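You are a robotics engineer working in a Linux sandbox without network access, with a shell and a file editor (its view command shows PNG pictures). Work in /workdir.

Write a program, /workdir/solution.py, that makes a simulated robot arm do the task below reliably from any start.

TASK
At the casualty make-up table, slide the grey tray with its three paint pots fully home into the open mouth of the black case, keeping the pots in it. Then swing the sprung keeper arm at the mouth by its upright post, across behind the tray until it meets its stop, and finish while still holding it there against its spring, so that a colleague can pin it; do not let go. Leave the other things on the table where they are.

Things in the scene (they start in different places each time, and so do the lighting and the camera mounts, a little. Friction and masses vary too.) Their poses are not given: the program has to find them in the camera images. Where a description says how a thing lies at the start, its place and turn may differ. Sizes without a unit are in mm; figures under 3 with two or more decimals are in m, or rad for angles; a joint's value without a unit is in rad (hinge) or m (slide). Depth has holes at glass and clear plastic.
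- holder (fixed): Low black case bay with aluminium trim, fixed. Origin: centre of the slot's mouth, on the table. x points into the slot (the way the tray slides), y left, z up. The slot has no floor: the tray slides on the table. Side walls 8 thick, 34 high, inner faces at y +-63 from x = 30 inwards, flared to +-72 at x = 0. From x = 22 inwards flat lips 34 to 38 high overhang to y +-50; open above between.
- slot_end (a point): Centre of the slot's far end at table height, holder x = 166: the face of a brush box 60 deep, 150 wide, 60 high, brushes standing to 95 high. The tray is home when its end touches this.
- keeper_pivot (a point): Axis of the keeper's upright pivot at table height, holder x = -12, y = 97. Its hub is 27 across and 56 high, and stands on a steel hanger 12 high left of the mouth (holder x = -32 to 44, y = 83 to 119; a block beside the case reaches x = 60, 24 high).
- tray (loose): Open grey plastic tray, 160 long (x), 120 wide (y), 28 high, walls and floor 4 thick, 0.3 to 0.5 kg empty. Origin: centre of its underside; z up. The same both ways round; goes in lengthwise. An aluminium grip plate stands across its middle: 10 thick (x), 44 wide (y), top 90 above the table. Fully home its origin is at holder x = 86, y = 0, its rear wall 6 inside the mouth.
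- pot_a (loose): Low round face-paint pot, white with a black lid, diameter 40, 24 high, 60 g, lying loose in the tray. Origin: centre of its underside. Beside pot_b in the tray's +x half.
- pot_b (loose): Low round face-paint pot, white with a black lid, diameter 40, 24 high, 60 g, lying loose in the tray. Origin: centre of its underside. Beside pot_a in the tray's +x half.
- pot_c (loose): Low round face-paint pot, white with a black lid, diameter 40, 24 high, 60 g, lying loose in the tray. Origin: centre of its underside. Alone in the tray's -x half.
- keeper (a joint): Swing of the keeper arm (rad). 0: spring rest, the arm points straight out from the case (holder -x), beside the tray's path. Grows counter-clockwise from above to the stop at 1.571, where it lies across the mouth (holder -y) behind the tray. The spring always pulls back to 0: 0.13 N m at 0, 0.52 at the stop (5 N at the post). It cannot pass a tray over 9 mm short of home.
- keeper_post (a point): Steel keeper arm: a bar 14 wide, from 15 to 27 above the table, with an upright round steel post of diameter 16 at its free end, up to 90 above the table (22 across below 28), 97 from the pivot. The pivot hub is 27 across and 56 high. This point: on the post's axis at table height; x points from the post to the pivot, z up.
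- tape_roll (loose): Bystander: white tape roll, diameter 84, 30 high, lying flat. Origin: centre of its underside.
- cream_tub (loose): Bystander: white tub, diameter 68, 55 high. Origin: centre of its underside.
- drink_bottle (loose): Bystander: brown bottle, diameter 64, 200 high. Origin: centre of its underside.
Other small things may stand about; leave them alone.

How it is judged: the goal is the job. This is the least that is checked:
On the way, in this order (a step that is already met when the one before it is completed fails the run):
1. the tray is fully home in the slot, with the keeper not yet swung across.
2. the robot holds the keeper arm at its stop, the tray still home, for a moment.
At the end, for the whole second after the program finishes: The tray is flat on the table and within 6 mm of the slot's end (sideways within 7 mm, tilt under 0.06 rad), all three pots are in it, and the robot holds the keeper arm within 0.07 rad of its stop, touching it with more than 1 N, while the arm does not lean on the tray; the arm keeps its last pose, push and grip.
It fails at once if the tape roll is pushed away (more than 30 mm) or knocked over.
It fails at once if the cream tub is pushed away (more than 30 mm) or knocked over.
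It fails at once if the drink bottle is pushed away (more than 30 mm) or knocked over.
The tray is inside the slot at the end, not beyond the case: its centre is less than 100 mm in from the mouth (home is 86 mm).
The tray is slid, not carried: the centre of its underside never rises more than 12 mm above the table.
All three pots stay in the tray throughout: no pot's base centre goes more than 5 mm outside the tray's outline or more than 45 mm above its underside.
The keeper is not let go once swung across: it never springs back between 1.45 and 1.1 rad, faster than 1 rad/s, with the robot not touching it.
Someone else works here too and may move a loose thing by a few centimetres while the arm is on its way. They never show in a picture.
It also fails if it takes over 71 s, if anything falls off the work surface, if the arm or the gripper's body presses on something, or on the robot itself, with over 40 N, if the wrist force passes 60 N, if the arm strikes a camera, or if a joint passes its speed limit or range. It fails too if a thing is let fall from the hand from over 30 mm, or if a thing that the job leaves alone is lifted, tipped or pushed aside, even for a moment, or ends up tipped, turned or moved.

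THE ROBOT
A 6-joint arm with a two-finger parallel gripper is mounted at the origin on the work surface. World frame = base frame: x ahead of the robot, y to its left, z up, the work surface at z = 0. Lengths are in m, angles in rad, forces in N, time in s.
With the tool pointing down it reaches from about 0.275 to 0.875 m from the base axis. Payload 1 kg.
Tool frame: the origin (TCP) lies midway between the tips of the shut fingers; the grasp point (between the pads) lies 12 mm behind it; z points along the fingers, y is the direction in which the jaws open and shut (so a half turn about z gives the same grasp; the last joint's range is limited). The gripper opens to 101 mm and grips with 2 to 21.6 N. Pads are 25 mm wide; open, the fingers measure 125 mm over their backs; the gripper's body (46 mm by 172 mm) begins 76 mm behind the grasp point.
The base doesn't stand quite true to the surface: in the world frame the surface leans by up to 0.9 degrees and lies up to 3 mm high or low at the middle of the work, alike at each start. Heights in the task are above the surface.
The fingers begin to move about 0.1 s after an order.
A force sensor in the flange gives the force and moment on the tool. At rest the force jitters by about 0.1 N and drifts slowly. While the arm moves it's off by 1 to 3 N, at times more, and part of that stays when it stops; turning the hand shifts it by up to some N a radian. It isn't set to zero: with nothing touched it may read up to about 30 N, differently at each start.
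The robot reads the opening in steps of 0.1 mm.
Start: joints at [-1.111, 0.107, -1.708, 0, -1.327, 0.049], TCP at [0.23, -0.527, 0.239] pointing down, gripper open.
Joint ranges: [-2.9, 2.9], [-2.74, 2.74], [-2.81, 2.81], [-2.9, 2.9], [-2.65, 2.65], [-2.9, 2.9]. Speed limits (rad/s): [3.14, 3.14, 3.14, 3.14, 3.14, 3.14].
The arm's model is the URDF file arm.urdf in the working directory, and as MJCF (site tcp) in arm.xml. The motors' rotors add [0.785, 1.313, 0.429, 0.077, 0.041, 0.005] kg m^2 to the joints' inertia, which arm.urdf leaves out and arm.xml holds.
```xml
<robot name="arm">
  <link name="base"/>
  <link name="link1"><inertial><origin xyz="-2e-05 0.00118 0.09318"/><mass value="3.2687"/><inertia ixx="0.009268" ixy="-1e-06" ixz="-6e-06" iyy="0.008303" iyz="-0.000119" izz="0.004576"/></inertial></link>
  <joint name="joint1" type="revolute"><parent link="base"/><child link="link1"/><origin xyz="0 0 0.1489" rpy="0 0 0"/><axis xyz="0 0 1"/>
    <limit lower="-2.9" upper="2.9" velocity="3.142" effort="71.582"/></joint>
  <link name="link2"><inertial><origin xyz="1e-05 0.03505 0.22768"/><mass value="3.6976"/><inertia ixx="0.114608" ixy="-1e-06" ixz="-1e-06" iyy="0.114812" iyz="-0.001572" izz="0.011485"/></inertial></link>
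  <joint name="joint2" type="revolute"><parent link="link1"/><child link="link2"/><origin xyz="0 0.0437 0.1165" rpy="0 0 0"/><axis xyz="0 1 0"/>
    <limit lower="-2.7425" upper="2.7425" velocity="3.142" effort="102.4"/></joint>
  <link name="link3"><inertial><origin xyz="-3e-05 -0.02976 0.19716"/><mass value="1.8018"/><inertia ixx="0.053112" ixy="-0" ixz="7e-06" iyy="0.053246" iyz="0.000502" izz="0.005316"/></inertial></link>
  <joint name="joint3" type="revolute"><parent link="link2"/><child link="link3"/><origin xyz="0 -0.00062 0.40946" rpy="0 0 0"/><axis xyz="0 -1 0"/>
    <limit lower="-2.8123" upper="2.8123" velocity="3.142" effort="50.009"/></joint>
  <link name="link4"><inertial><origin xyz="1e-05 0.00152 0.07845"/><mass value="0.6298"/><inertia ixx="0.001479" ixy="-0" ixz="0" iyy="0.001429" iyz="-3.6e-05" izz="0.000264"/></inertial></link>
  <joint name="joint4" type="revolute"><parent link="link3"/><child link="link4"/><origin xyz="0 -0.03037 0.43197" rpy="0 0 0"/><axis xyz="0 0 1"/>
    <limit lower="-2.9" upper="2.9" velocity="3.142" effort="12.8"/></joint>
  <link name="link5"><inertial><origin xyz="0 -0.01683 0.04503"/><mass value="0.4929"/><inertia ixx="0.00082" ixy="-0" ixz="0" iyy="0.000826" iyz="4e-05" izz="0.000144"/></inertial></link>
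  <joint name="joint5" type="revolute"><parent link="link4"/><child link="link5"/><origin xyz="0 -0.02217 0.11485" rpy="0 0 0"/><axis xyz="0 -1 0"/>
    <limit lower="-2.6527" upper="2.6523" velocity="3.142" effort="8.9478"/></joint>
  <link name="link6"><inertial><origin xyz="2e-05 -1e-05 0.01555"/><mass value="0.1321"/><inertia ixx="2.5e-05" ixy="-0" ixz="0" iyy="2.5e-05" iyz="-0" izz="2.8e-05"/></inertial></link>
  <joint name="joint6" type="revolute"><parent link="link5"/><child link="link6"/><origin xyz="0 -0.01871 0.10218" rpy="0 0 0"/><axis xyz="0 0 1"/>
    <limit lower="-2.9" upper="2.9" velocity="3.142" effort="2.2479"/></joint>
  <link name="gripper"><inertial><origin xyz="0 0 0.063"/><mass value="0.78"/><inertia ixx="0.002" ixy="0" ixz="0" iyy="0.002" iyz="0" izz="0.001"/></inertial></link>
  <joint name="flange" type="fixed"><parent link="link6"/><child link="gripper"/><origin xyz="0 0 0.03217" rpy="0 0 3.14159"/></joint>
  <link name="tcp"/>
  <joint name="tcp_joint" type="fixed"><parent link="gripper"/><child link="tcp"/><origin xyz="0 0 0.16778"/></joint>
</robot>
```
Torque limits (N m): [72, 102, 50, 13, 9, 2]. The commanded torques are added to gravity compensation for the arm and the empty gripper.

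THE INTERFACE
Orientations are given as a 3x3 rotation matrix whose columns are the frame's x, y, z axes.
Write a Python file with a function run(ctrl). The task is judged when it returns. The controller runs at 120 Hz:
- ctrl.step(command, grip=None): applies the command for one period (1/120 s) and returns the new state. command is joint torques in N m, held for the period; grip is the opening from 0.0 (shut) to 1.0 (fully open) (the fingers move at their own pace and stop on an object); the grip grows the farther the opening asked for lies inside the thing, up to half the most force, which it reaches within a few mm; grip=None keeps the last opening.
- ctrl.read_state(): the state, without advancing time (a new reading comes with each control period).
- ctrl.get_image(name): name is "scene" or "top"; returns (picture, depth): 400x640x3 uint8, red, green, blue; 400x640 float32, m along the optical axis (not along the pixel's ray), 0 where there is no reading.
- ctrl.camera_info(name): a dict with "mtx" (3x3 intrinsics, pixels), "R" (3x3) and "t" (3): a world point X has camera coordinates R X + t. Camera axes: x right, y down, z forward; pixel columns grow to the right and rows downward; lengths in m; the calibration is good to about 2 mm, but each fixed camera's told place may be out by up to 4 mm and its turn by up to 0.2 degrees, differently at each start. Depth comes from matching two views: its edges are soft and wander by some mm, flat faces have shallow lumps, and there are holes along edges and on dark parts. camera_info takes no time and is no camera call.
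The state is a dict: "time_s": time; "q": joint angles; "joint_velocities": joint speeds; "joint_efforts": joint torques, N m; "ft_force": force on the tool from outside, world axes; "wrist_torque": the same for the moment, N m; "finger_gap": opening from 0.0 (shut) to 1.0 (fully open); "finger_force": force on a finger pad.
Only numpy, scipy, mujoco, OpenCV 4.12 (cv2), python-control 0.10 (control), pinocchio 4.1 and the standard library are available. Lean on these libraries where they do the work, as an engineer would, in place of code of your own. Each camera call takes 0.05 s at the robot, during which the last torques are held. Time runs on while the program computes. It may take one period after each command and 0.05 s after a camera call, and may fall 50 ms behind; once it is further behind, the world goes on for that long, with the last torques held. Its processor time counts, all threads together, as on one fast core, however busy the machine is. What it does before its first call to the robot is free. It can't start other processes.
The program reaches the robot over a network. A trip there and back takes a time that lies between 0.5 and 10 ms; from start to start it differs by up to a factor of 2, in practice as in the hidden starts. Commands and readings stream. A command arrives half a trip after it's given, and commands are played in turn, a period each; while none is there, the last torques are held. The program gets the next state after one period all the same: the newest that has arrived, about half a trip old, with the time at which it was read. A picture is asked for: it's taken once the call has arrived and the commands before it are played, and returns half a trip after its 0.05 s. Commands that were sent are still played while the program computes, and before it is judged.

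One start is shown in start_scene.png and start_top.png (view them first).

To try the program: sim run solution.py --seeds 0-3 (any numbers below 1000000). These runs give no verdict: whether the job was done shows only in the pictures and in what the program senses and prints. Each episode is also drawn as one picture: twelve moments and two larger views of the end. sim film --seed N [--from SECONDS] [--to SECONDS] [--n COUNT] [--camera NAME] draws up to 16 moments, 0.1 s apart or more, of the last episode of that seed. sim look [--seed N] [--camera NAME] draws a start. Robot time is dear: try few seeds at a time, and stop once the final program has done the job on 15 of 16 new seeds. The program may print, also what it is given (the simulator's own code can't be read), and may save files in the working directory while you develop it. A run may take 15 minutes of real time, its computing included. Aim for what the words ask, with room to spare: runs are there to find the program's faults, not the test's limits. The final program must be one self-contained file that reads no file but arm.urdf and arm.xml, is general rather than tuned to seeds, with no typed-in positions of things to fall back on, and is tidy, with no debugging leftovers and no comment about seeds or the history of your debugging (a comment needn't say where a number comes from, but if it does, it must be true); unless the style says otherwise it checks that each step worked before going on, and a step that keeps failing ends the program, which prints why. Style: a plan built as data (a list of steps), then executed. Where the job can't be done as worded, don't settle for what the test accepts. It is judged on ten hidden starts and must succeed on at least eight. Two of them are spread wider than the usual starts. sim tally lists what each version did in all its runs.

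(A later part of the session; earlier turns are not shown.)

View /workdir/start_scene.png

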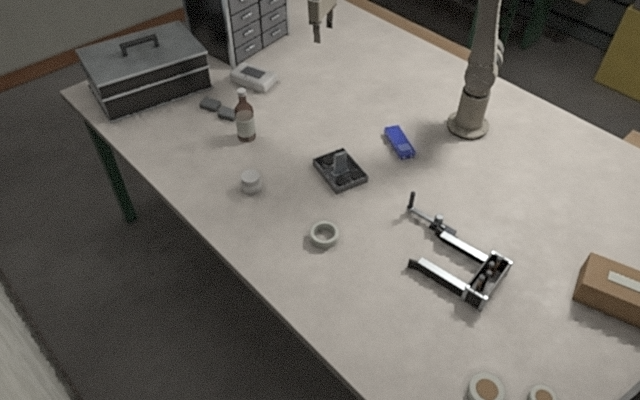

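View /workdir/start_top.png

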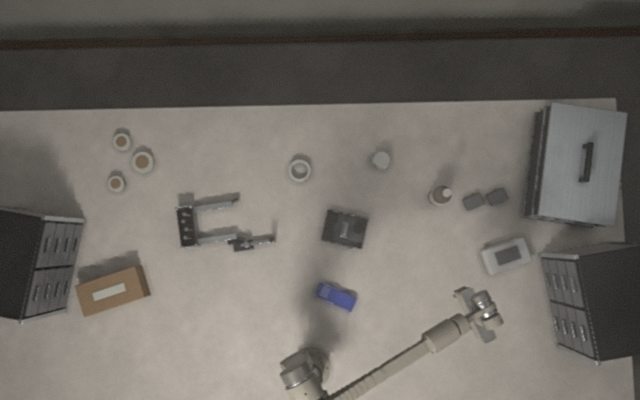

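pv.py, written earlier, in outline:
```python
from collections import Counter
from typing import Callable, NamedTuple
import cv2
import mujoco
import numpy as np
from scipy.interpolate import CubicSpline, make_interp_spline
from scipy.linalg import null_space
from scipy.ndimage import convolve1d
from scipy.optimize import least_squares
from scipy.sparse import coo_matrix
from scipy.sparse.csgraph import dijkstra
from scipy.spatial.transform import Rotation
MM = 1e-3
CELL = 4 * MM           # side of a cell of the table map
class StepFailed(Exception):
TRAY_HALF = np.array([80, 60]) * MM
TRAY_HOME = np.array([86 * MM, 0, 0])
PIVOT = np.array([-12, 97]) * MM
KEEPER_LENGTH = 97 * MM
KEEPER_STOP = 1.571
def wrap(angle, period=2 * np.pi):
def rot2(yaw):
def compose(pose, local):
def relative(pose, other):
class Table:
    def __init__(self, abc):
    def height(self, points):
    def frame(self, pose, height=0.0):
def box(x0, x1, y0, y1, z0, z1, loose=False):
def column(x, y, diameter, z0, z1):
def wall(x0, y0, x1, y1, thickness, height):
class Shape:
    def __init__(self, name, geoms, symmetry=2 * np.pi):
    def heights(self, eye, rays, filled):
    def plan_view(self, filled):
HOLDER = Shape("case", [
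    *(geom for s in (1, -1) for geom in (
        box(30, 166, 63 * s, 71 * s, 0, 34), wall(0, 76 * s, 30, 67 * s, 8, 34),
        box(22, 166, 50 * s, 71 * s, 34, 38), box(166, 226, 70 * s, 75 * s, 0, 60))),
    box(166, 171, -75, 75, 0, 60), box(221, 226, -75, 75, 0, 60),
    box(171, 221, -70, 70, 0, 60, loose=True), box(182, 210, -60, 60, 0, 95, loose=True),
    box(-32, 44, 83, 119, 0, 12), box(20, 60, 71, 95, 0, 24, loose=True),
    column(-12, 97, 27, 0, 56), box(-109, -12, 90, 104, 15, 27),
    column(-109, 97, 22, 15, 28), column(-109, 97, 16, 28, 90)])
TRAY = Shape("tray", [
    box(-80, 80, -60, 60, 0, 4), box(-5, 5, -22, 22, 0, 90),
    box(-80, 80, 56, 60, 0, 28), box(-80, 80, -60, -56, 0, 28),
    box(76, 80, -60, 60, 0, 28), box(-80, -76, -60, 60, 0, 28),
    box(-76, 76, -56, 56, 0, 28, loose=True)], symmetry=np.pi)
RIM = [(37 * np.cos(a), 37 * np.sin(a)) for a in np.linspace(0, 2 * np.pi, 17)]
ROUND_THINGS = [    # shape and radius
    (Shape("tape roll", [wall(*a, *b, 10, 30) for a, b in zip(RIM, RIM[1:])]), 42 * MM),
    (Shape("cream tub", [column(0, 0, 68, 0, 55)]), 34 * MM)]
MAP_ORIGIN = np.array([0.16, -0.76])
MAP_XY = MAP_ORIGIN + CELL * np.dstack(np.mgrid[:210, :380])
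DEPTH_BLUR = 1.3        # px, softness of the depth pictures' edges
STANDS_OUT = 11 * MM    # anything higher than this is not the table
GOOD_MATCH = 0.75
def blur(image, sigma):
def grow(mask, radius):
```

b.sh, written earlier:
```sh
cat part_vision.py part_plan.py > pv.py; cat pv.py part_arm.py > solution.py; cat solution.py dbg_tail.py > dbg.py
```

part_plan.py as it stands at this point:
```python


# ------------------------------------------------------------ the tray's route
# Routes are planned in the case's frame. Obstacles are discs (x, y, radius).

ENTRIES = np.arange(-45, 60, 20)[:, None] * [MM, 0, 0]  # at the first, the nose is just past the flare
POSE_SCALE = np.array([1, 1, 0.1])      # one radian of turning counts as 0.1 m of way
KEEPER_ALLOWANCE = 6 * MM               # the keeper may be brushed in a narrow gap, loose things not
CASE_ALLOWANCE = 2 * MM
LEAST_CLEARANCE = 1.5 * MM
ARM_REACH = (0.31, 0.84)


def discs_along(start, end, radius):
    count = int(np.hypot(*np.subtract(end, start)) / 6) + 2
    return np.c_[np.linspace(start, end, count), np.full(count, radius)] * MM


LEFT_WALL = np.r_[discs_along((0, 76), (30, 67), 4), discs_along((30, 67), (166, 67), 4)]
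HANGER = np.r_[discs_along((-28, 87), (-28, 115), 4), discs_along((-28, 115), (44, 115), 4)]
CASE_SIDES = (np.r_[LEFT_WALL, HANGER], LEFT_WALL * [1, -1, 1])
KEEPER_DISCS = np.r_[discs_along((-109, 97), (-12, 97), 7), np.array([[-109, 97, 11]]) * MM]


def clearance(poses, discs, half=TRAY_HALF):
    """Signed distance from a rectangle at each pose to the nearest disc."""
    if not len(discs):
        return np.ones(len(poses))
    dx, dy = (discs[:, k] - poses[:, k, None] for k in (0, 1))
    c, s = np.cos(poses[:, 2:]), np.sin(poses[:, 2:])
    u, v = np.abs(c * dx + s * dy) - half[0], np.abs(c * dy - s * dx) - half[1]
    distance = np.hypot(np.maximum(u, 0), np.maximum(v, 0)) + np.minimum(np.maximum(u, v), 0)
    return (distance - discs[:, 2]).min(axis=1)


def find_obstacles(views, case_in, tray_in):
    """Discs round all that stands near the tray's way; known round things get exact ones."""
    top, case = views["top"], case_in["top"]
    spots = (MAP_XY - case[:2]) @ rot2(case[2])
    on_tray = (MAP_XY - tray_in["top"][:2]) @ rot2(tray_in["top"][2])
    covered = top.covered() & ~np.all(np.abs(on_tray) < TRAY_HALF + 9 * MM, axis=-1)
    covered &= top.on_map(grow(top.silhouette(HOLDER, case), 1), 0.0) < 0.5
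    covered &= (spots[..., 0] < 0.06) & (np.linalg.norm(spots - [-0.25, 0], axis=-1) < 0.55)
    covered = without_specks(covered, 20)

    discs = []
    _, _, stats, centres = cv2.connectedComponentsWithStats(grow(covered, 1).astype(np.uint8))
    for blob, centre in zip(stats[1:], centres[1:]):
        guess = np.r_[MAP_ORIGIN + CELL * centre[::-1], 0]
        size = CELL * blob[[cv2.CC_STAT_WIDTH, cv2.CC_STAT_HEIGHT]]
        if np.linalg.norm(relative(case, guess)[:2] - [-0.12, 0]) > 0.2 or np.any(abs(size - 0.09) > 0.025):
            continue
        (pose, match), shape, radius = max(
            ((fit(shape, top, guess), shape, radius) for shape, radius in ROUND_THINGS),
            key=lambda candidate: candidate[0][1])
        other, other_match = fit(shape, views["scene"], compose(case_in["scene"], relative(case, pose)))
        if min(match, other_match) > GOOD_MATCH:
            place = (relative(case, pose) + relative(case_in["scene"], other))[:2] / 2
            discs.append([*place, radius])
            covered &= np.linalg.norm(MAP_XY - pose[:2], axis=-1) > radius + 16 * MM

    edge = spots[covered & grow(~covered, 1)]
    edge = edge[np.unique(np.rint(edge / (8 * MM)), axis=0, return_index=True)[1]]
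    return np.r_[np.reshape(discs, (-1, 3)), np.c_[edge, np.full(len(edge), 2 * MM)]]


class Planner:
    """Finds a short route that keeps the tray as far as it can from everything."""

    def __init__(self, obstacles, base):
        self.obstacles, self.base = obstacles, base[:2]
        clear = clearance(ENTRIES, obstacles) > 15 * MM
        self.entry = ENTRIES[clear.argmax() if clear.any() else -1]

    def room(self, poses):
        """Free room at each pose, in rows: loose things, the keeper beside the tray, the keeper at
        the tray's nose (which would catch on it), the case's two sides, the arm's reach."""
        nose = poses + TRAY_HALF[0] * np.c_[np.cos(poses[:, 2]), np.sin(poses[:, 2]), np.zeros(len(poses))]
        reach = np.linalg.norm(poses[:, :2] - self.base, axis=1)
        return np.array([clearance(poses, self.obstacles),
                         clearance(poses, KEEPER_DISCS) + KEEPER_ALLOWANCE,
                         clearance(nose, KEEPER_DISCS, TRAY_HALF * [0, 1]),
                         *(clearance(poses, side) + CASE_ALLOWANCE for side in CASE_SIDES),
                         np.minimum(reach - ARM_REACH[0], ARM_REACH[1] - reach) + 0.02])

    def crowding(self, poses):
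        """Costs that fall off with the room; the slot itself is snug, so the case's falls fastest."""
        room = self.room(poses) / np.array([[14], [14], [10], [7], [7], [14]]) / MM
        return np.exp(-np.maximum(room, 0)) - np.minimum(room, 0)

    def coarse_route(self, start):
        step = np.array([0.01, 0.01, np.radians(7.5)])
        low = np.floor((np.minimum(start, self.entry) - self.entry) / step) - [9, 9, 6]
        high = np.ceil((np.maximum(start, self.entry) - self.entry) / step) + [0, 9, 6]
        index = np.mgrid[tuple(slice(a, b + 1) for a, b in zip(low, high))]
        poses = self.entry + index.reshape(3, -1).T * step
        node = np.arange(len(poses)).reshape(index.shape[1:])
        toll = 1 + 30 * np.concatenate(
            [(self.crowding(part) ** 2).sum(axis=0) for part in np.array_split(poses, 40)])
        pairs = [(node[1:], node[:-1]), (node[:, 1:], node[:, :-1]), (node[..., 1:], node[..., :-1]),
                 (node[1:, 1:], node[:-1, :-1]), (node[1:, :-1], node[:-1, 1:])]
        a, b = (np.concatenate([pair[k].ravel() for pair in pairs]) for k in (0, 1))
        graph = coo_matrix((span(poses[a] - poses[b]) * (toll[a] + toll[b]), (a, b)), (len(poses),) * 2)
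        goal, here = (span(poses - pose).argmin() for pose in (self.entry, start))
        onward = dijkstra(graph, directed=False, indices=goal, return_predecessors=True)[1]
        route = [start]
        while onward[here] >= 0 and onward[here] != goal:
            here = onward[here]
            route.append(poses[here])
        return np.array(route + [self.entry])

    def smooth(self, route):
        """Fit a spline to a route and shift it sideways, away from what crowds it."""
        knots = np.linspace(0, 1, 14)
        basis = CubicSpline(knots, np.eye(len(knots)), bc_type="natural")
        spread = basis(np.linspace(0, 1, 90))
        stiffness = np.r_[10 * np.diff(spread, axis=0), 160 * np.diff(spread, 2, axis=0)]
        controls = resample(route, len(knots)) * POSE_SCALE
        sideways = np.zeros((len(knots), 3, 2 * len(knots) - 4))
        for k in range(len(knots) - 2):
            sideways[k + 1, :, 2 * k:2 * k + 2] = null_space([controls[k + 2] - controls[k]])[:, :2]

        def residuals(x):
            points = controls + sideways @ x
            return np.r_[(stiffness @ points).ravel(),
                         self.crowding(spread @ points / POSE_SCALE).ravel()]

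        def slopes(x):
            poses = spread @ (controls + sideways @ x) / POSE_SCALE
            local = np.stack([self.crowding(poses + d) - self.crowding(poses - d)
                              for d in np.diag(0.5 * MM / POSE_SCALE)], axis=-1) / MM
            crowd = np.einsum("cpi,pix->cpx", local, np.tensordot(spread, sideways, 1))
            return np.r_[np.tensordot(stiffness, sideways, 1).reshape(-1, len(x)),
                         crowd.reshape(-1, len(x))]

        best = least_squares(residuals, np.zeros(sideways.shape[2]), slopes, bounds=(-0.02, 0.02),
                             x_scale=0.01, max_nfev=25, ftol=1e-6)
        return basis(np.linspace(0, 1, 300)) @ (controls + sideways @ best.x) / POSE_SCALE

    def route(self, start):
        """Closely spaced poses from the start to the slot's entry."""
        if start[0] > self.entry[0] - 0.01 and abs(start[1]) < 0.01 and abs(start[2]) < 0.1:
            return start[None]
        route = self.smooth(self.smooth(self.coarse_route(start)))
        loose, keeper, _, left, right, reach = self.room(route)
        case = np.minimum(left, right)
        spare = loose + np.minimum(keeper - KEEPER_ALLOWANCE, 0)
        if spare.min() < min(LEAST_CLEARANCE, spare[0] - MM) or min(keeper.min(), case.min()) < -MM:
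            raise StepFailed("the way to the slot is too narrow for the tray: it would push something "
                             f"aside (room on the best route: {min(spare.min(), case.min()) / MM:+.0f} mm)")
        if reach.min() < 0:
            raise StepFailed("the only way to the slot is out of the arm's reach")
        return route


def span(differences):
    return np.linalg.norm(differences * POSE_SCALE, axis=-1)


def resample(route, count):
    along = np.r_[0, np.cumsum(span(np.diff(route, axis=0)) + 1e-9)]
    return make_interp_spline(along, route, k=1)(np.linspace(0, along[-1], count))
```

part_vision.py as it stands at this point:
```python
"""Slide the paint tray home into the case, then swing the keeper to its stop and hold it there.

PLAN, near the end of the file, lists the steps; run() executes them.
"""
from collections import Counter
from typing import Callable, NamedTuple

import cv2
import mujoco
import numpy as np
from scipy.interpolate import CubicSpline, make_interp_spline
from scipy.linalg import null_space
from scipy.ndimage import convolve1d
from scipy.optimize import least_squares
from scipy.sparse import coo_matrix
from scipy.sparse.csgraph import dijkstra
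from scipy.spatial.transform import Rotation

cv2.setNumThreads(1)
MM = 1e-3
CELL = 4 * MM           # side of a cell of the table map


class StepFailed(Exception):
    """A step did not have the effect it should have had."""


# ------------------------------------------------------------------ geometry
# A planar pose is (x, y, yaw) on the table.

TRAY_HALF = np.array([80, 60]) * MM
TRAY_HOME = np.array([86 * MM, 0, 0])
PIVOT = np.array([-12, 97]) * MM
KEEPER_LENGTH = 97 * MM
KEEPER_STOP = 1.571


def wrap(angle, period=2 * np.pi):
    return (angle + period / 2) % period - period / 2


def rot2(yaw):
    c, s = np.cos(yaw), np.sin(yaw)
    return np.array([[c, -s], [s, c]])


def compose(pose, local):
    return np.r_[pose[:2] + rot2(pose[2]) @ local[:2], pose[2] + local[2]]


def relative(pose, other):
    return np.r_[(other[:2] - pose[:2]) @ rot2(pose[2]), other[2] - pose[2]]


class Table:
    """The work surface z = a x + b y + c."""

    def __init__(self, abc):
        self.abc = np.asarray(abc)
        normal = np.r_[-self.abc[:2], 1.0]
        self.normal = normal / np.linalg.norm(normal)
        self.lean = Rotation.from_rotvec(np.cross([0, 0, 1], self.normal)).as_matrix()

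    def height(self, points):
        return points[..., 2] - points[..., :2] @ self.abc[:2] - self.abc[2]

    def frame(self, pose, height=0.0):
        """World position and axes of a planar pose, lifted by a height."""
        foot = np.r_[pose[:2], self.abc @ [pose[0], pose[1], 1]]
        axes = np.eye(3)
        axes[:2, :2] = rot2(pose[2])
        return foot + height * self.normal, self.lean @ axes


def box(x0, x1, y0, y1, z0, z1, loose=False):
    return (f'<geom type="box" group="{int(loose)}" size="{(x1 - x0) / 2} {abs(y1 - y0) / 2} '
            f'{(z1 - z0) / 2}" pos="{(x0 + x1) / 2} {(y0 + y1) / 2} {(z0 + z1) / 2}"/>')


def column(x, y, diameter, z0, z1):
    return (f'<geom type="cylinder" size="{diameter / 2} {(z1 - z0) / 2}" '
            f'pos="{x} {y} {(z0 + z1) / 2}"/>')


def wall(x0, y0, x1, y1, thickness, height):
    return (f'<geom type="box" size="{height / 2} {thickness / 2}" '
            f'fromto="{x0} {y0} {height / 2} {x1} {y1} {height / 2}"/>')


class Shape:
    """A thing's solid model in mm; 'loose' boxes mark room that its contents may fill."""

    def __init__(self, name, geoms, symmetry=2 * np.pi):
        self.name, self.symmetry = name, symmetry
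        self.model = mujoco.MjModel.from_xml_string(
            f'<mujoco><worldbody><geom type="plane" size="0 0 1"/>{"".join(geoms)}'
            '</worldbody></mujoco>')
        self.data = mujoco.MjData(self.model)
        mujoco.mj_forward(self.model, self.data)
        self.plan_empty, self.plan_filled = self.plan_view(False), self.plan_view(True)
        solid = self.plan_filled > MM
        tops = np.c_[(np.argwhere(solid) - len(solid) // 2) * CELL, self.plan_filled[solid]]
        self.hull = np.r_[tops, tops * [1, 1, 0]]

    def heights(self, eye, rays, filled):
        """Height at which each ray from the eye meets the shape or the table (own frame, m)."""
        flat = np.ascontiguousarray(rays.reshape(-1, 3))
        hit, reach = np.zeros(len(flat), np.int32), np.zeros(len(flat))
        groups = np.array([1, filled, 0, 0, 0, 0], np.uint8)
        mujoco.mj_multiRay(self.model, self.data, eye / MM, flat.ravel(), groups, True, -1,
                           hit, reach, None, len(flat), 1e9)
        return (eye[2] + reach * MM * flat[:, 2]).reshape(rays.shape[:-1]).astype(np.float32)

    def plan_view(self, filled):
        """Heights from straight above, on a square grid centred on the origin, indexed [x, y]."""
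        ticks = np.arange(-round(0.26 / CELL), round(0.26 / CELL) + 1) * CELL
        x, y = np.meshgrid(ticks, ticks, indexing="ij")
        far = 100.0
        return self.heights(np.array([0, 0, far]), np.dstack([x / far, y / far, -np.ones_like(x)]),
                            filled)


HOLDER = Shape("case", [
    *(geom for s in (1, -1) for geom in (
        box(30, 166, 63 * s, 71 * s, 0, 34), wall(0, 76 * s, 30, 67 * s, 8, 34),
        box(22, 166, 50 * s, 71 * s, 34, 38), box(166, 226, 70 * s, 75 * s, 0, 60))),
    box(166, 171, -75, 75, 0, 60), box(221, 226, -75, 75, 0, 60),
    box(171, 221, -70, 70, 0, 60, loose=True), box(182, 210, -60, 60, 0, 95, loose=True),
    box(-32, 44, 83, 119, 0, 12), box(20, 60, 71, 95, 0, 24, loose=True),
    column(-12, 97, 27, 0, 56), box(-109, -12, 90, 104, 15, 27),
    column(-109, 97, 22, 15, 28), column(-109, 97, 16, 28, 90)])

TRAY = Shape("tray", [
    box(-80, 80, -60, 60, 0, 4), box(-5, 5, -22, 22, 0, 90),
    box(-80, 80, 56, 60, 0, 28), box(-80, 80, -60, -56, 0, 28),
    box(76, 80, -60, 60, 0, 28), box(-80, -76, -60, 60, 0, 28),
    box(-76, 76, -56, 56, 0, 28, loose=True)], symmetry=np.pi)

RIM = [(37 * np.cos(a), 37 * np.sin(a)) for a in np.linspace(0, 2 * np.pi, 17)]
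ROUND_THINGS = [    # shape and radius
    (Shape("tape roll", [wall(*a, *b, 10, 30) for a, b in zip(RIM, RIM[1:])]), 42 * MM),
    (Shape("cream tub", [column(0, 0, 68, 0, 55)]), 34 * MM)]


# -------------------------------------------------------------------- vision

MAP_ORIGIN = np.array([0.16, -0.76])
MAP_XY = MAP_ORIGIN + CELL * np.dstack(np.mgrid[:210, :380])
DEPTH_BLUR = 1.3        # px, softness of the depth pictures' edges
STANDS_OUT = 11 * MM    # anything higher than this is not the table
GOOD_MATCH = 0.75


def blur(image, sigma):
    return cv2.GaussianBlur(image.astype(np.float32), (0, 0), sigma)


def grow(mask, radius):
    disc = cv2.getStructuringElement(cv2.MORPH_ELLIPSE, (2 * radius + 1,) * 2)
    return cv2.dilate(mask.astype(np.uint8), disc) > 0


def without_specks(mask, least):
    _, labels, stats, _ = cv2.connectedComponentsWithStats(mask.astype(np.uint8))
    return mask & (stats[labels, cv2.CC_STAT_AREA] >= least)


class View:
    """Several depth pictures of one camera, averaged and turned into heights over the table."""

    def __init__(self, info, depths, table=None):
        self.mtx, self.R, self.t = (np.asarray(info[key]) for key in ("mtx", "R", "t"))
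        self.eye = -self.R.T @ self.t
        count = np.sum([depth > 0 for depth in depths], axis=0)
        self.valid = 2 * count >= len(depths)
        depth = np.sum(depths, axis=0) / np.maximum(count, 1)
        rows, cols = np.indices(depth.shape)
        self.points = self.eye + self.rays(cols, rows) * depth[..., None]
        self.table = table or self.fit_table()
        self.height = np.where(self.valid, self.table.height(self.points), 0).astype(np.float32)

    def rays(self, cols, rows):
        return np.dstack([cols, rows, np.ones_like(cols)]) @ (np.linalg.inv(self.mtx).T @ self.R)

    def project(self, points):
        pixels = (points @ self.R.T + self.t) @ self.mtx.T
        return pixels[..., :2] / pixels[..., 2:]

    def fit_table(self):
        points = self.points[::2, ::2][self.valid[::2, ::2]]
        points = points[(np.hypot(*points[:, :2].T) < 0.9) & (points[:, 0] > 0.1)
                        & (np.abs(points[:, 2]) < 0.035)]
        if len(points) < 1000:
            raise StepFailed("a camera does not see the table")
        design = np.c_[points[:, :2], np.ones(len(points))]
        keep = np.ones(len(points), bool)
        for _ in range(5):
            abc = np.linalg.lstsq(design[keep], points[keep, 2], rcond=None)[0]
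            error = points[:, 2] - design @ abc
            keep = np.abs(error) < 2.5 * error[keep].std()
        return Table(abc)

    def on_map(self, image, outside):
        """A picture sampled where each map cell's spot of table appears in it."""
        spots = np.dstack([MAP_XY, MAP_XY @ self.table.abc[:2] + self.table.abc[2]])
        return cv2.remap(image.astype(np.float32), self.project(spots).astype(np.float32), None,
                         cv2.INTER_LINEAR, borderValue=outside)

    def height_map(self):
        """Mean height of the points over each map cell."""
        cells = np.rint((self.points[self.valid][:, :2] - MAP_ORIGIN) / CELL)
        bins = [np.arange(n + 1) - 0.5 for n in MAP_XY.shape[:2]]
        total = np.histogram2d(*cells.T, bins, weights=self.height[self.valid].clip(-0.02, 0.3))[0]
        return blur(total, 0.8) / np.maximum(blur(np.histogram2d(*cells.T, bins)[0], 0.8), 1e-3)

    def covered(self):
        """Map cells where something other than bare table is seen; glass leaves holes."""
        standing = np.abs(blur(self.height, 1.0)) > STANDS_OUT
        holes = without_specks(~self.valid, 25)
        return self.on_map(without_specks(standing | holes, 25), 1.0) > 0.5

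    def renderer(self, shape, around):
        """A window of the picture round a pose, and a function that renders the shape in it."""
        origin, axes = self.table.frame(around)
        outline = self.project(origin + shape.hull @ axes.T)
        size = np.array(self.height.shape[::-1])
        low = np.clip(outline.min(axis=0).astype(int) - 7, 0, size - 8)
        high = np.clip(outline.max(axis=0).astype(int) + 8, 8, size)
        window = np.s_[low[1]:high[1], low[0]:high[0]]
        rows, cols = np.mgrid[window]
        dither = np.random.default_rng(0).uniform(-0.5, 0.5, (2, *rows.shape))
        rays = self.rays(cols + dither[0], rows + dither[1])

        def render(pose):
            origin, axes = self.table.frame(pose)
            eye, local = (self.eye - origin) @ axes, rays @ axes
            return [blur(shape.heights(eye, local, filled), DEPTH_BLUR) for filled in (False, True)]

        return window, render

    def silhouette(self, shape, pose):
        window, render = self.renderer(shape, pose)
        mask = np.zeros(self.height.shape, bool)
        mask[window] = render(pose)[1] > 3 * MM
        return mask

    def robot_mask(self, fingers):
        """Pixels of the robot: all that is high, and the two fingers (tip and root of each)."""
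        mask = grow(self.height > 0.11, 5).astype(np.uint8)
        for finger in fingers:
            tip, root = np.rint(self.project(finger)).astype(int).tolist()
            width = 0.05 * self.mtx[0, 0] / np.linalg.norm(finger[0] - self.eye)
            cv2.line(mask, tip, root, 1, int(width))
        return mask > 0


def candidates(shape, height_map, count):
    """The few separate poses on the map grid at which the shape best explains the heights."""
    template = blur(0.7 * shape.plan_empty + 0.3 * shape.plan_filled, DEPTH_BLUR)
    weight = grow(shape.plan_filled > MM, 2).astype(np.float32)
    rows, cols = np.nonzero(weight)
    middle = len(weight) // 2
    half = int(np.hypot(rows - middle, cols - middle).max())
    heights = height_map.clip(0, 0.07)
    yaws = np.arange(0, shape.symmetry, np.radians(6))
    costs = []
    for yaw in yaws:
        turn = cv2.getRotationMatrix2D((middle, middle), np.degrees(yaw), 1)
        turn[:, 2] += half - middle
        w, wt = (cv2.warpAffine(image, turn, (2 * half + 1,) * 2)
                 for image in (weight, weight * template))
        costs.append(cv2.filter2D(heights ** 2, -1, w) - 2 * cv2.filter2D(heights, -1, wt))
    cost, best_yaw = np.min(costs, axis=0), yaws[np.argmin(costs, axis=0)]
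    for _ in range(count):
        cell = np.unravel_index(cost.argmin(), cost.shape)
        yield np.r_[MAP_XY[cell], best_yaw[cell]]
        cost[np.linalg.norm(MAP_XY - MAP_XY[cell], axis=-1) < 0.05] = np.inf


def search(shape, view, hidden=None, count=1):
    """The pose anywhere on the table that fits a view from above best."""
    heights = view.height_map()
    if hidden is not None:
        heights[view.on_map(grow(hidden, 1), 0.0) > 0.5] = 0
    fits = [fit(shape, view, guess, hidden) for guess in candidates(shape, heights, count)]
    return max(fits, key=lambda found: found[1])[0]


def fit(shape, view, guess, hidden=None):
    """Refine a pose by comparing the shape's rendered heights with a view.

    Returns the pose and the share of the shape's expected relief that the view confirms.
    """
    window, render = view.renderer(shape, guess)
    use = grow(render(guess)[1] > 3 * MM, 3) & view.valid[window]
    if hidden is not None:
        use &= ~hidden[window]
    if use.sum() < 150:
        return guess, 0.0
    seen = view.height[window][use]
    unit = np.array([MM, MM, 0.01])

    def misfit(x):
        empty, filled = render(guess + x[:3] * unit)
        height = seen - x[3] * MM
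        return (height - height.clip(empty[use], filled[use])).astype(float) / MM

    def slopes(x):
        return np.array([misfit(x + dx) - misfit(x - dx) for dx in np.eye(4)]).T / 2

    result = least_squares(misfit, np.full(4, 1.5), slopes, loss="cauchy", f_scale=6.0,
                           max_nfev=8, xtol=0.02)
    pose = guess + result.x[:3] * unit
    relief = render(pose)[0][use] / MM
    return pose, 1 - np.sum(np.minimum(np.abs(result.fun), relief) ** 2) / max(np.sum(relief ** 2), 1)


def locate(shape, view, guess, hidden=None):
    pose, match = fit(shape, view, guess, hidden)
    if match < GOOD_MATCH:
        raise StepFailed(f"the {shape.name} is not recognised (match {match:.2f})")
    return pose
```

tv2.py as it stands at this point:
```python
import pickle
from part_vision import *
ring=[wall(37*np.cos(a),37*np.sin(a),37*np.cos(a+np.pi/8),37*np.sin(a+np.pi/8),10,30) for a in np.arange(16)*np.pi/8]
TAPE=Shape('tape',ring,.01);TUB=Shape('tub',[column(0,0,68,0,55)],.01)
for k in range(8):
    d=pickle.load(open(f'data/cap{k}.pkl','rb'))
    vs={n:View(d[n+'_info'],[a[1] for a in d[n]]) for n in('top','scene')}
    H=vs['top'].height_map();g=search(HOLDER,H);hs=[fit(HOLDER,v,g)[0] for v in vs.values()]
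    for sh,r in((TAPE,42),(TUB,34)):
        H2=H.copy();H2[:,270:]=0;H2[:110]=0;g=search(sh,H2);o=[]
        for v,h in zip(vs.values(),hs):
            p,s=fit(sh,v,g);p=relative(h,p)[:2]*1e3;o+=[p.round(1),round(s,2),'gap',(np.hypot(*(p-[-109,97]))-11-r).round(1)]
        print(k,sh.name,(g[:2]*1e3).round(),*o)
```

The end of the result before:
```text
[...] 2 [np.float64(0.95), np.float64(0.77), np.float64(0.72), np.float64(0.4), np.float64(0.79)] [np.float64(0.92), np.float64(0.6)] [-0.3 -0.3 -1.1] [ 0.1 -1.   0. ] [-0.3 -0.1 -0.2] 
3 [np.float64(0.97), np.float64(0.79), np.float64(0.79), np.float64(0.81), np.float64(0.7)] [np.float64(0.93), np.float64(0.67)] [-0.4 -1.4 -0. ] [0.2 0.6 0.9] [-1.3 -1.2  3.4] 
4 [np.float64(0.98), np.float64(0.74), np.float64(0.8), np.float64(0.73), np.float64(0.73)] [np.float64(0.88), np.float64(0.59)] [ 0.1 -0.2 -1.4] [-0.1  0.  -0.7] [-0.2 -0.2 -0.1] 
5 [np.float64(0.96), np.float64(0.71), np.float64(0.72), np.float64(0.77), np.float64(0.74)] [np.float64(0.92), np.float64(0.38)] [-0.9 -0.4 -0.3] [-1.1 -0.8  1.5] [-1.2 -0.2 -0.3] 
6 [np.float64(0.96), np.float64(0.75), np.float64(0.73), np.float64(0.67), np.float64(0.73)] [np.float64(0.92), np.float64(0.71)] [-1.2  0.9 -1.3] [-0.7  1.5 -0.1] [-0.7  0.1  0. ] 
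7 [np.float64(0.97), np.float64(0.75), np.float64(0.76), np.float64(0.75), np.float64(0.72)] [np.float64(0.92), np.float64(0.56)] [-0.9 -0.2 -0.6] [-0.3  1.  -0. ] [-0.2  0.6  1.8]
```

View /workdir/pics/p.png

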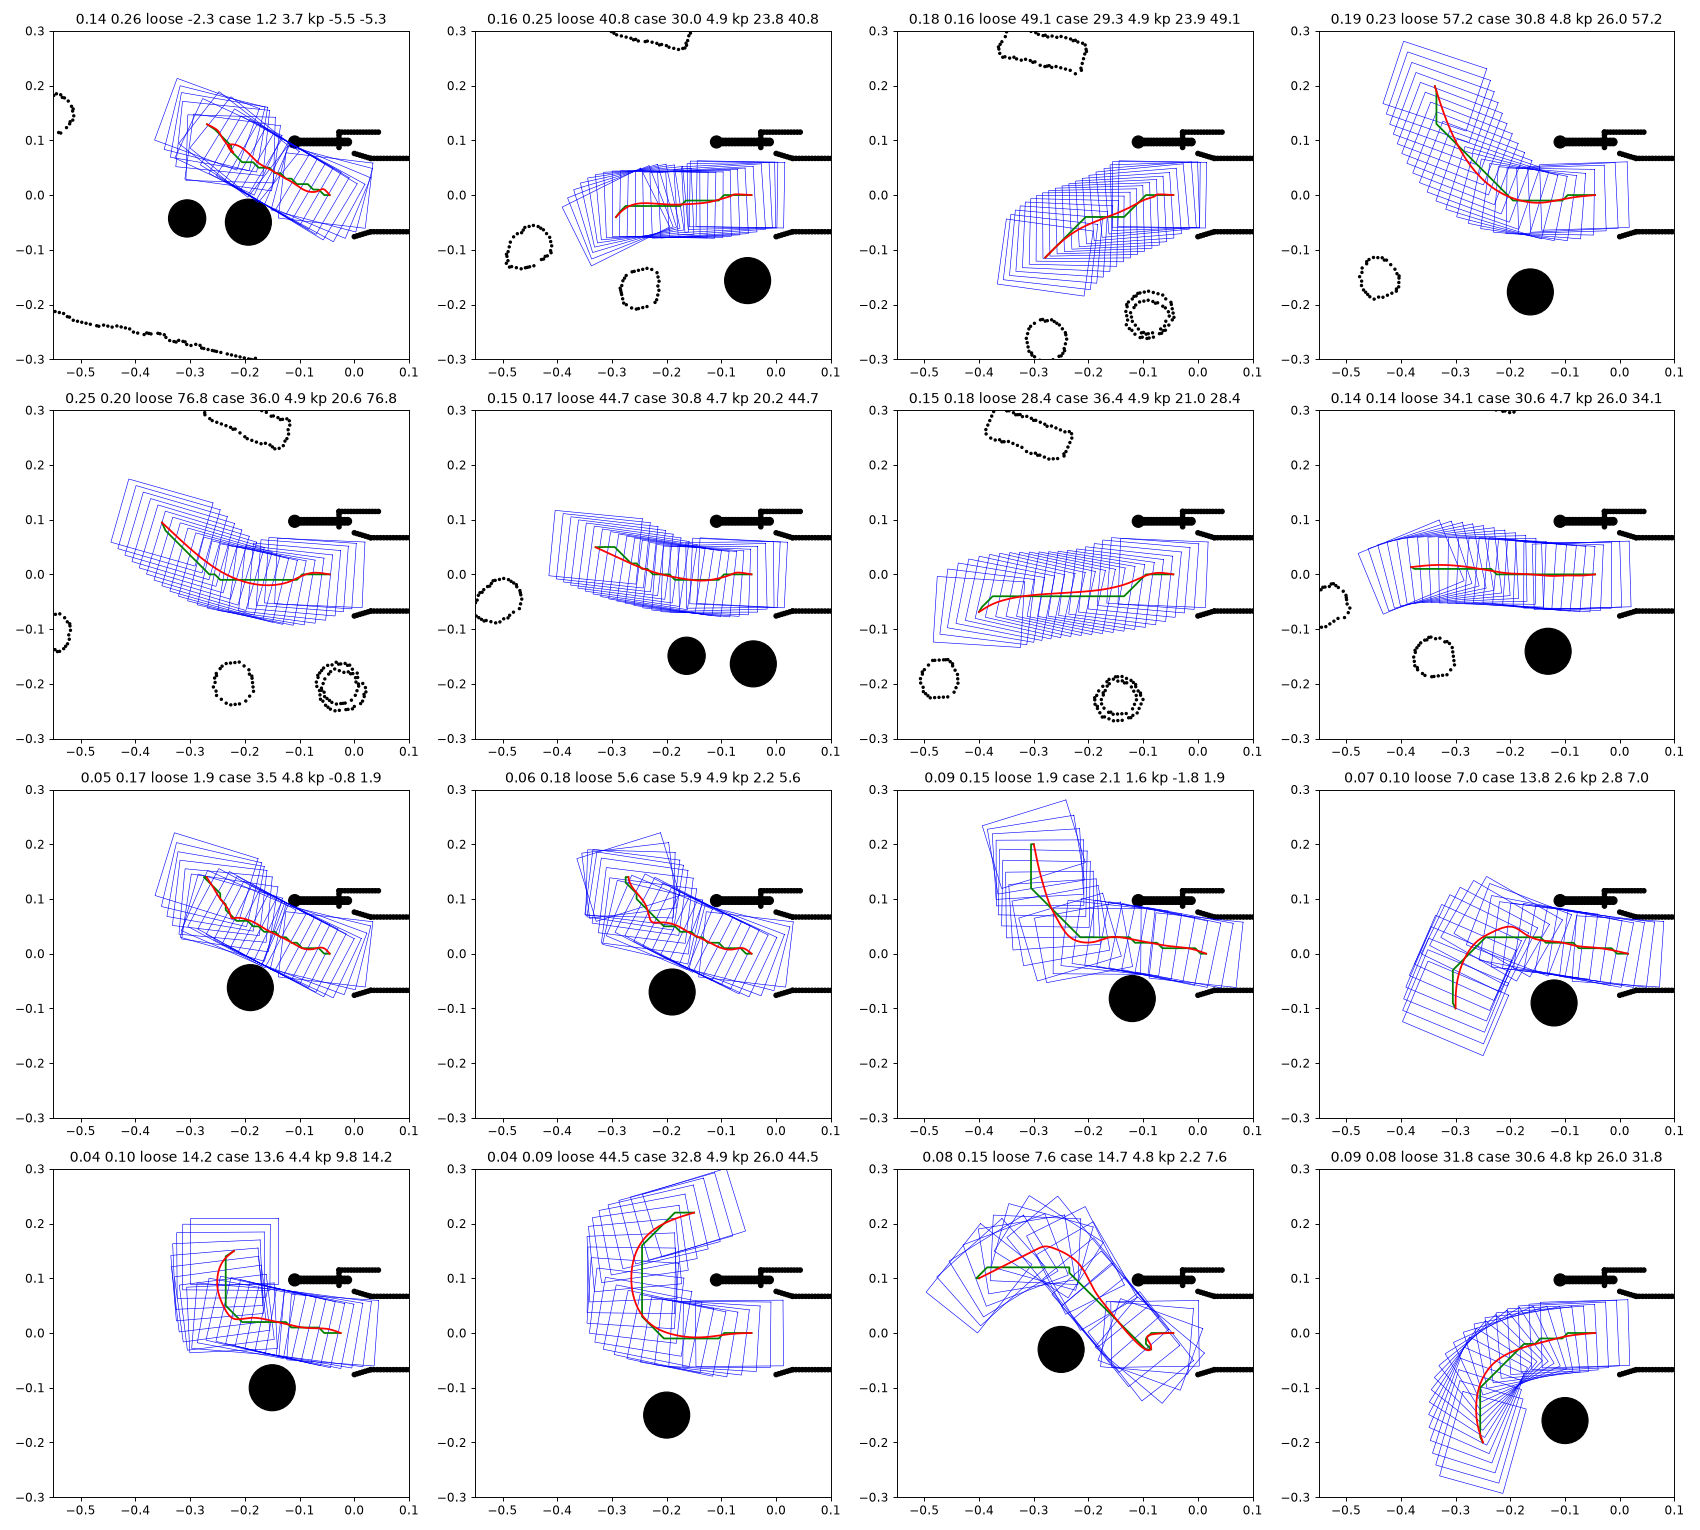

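```bash
cd /workdir; python3 - <<'E'
def rep(s,a,b):
    assert a in s,a
    return s.replace(a,b)
s=open('part_plan.py').read()
s=rep(s,"TRAY_HALF * [0, 1]),","TRAY_HALF * [0, 1]) + CASE_ALLOWANCE,")
s=rep(s,"min(match, other_match) > GOOD_MATCH","min(match, other_match) > shape.good_match")
open('part_plan.py','w').write(s)
s=open('part_vision.py').read()
s=rep(s,"GOOD_MATCH = 0.75\n","");s=rep(s,"match < GOOD_MATCH","match < shape.good_match")
s=rep(s,"symmetry=2 * np.pi):","symmetry=2 * np.pi, good_match=0.75):");s=rep(s,"self.name, self.symmetry = name, symmetry","self.name, self.symmetry, self.good_match = name, symmetry, good_match")
s=rep(s,"symmetry=np.pi)","symmetry=np.pi, good_match=0.85)")
open('part_vision.py','w').write(s)
E
sh b.sh
cat > tm.py <<'E'
import pickle
from pv import *
rng=np.random.default_rng(1);miss=0;n=0;small=[]
for k in range(8):
    d=pickle.load(open(f'data/cap{k}.pkl','rb'));vs={n:View(d[n+'_info'],[a[1] for a in d[n]]) for n in('top','scene')}
    v=vs['scene'];t=locate(TRAY,v,search(TRAY,vs['top'],count=3))
    for i in range(25):
        a=rng.uniform(0,6.3);r=rng.uniform(.012,.06);g=t+[r*np.cos(a),r*np.sin(a),rng.uniform(-.1,.1)]
        p,m=fit(TRAY,v,g);n+=1
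        if m>.85 and np.hypot(*(p-g)[:2])<.006:miss+=1;print(k,r,m,p-g)
print('missed',miss,'of',n)
E
python3 tm.py
cat > inj.py <<'E'

_n=Counter();_sv=Job.survey
def _survey(job):
    _sv(job);_n['s']+=1
    if MODE=='moved' and _n['s']==1:      # as if the tray had stood 30 mm away when surveyed
        o=np.array([.02,.022,0]);job.tray=compose(job.tray,o);job.tray_in['scene']=compose(job.tray_in['scene'],o)
    if MODE=='moved' and _n['s']==2:      # as if the bystanders had stood about 25 mm away
        v=job.views['scene'];h=np.roll(v.height,8,axis=1);k=grow(v.silhouette(TRAY,job.tray_in['scene'])|v.silhouette(HOLDER,job.case_in['scene']),10)
        v.height=np.where(k,v.height,h)
def _hold(job):
    Job.hold_keeper(job);_n['h']+=1
    if MODE=='keeper' and _n['h']==1:raise StepFailed('injected')
PLAN[1]=_w(1,PLAN[1]._replace(action=_survey));PLAN[16]=_w(16,PLAN[16]._replace(action=_hold))
E
(cat dbg.py inj.py; echo "MODE='moved'")>inj1.py; (cat dbg.py inj.py; echo "MODE='keeper'")>inj2.py; sim run inj1.py --seeds 19; sim run inj2.py --seeds 7
```

```text
missed 0 of 200
seed 19: ran (55.12 s, 5.21 s of it while the program computed)
  peaks (forces smoothed over 0.04 s; joint_speed as a share of its limit): {'wrist_N': 14.12, 'joint_speed': 0.36}
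  printed:
    0.2 find the case: case [628.2, 80.7, 77.3] d [-3.6, -1.0, 0.3]
    2.0 survey the table: tray [-271.5, -4.7, 14.6] room [ 36.7  26.   31.6   5.    4.7 230.2]
          fit tray [-20.5, -23.9, -2.4] 0.98
    Could not check that nothing has moved: the tray has been moved (31 mm, -0.04 rad).
    11.0 survey the table: tray [-285.1, -30.7, 13.5] room [ 34.9  24.8  31.6   5.    4.7 230.5]
          fit tray [-0.7, 0.7, 0.4] 0.99
    Could not check that nothing has moved: something near the tray's route has been moved.
    20.0 survey the table: tray [-285.5, -30.4, 14.4] room [ 36.2  26.   31.5   5.    4.7 230.8]
          fit tray [0.1, -0.4, 0.5] 0.99
          fit tray [-0.2, -0.8, -0.2] 0.99
    28.2 grip the plate: hand [-286.5, -30.6, 14.4] felt [ 0.8 -0.3 -0.5] gap 10.0 ff 10.8 case [628.2, 80.7, 77.3]
          fit tray [1.0, -0.1, 0.3] 0.98
    28.2 check the tray i: hand [-284.5, -30.2, 14.4] felt [ 0.8 -0.3 -0.5] gap 10.0 ff 10.8 case [628.2, 78.7, 77.3]
    39.6 push the tray ho: hand [86.0, 0.1, 0.2] felt [ 2.1 -0.5 -0.3] gap 10.1 ff 10.7 case [627.9, 77.6, 77.3]
          fit tray [-2.3, -1.8, -1.6] 0.99
    47.0 grip the post: hand [-109.0, 95.8, -89.9] felt [-0.2 -1.2 -0.5] gap 15.8 ff 10.8 case [627.9, 77.6, 77.3]
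    53.8 hold the keeper: hand [-11.4, -1.0, 0.1] felt [ 7. -2.  2.] gap 15.8 ff 10.8 case [627.9, 77.6, 77.3]
    The tray is home and the keeper is held at its stop.
    log 80566
seed 19 drawn, picture: /workdir/pics/film_24_19.png
1 run
seed 7: stopped at 71.00 s: out of time (71.0 s, 3.51 s of it while the program computed)
  peaks (forces smoothed over 0.04 s; joint_speed as a share of its limit): {'wrist_N': 10.93, 'joint_speed': 0.4}
  printed:
    0.2 find the case: case [628.8, 102.5, 82.4] d [-5.1, 4.1, -0.4]
    1.6 survey the table: tray [-380.4, 13.6, 22.3] room [ 33.2  32.   31.3   4.8   5.  232.9]
          fit tray [-0.8, 1.4, 0.1] 0.97
          fit tray [0.2, 0.3, -0.2] 0.99
    9.5 grip the plate: hand [-380.1, 13.5, 22.4] felt [-0.8 -0.  -1. ] gap 10.0 ff 10.8 case [628.8, 102.5, 82.4]
          fit tray [-1.3, -0.5, -0.1] 0.97
    9.6 check the tray i: hand [-381.4, 12.7, 22.4] felt [-0.8 -0.  -1. ] gap 10.0 ff 10.8 case [628.2, 103.9, 82.4]
    22.1 push the tray ho: hand [86.0, 0.6, -0.1] felt [ 2.  -0.1 -0.2] gap 10.1 ff 10.7 case [628.1, 103.1, 82.4]
          fit tray [0.7, 5.5, 2.8] 0.99
    29.5 grip the post: hand [-109.0, 94.8, -90.0] felt [-1.4 -0.4 -0.8] gap 15.8 ff 10.8 case [628.1, 103.1, 82.4]
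    36.3 hold the keeper: hand [-11.4, -3.1, 0.1] felt [ 6.8 -3.1  1. ] gap 15.8 ff 10.8 case [628.1, 103.1, 82.4]
    Could not hold the keeper: injected.
    46.0 survey the table: tray [86.6, 2.4, -1.3] room [117.7  37.5 178.6   1.3   5.6 195.2]
          fit tray [0.6, 1.6, 0.5] 0.99
          fit tray [-0.6, 2.5, -1.3] 1.0
    54.7 grip the plate: hand [86.0, 2.6, -0.5] felt [ 1.1 -0.5 -0.1] gap 10.0 ff 10.8 case [628.1, 103.1, 82.4]
          fit tray [-0.6, 1.2, -2.2] 0.97
    54.7 check the tray i: hand [86.1, 3.6, -0.5] felt [ 1.1 -0.5 -0.1] gap 10.0 ff 10.8 case [629.1, 102.9, 82.4]
    58.1 push the tray ho: hand [86.0, 0.7, -0.1] felt [1.6 0.  0.1] gap 10.1 ff 10.7 case [629.1, 103.0, 82.4]
          fit tray [1.1, 1.4, 2.8] 1.0
    65.4 grip the post: hand [-109.1, 95.9, -90.0] felt [-0.8  0.5  0.1] gap 15.8 ff 10.8 case [629.1, 103.0, 82.4]
    71.0 hold the keeper: hand [-11.5, -2.1, 0.0] felt [ 4.5 -0.4  0. ] gap 15.9 ff 10.9 case [629.1, 103.0, 82.4]
seed 7 drawn, picture: /workdir/pics/film_25_7.png
1 run
```

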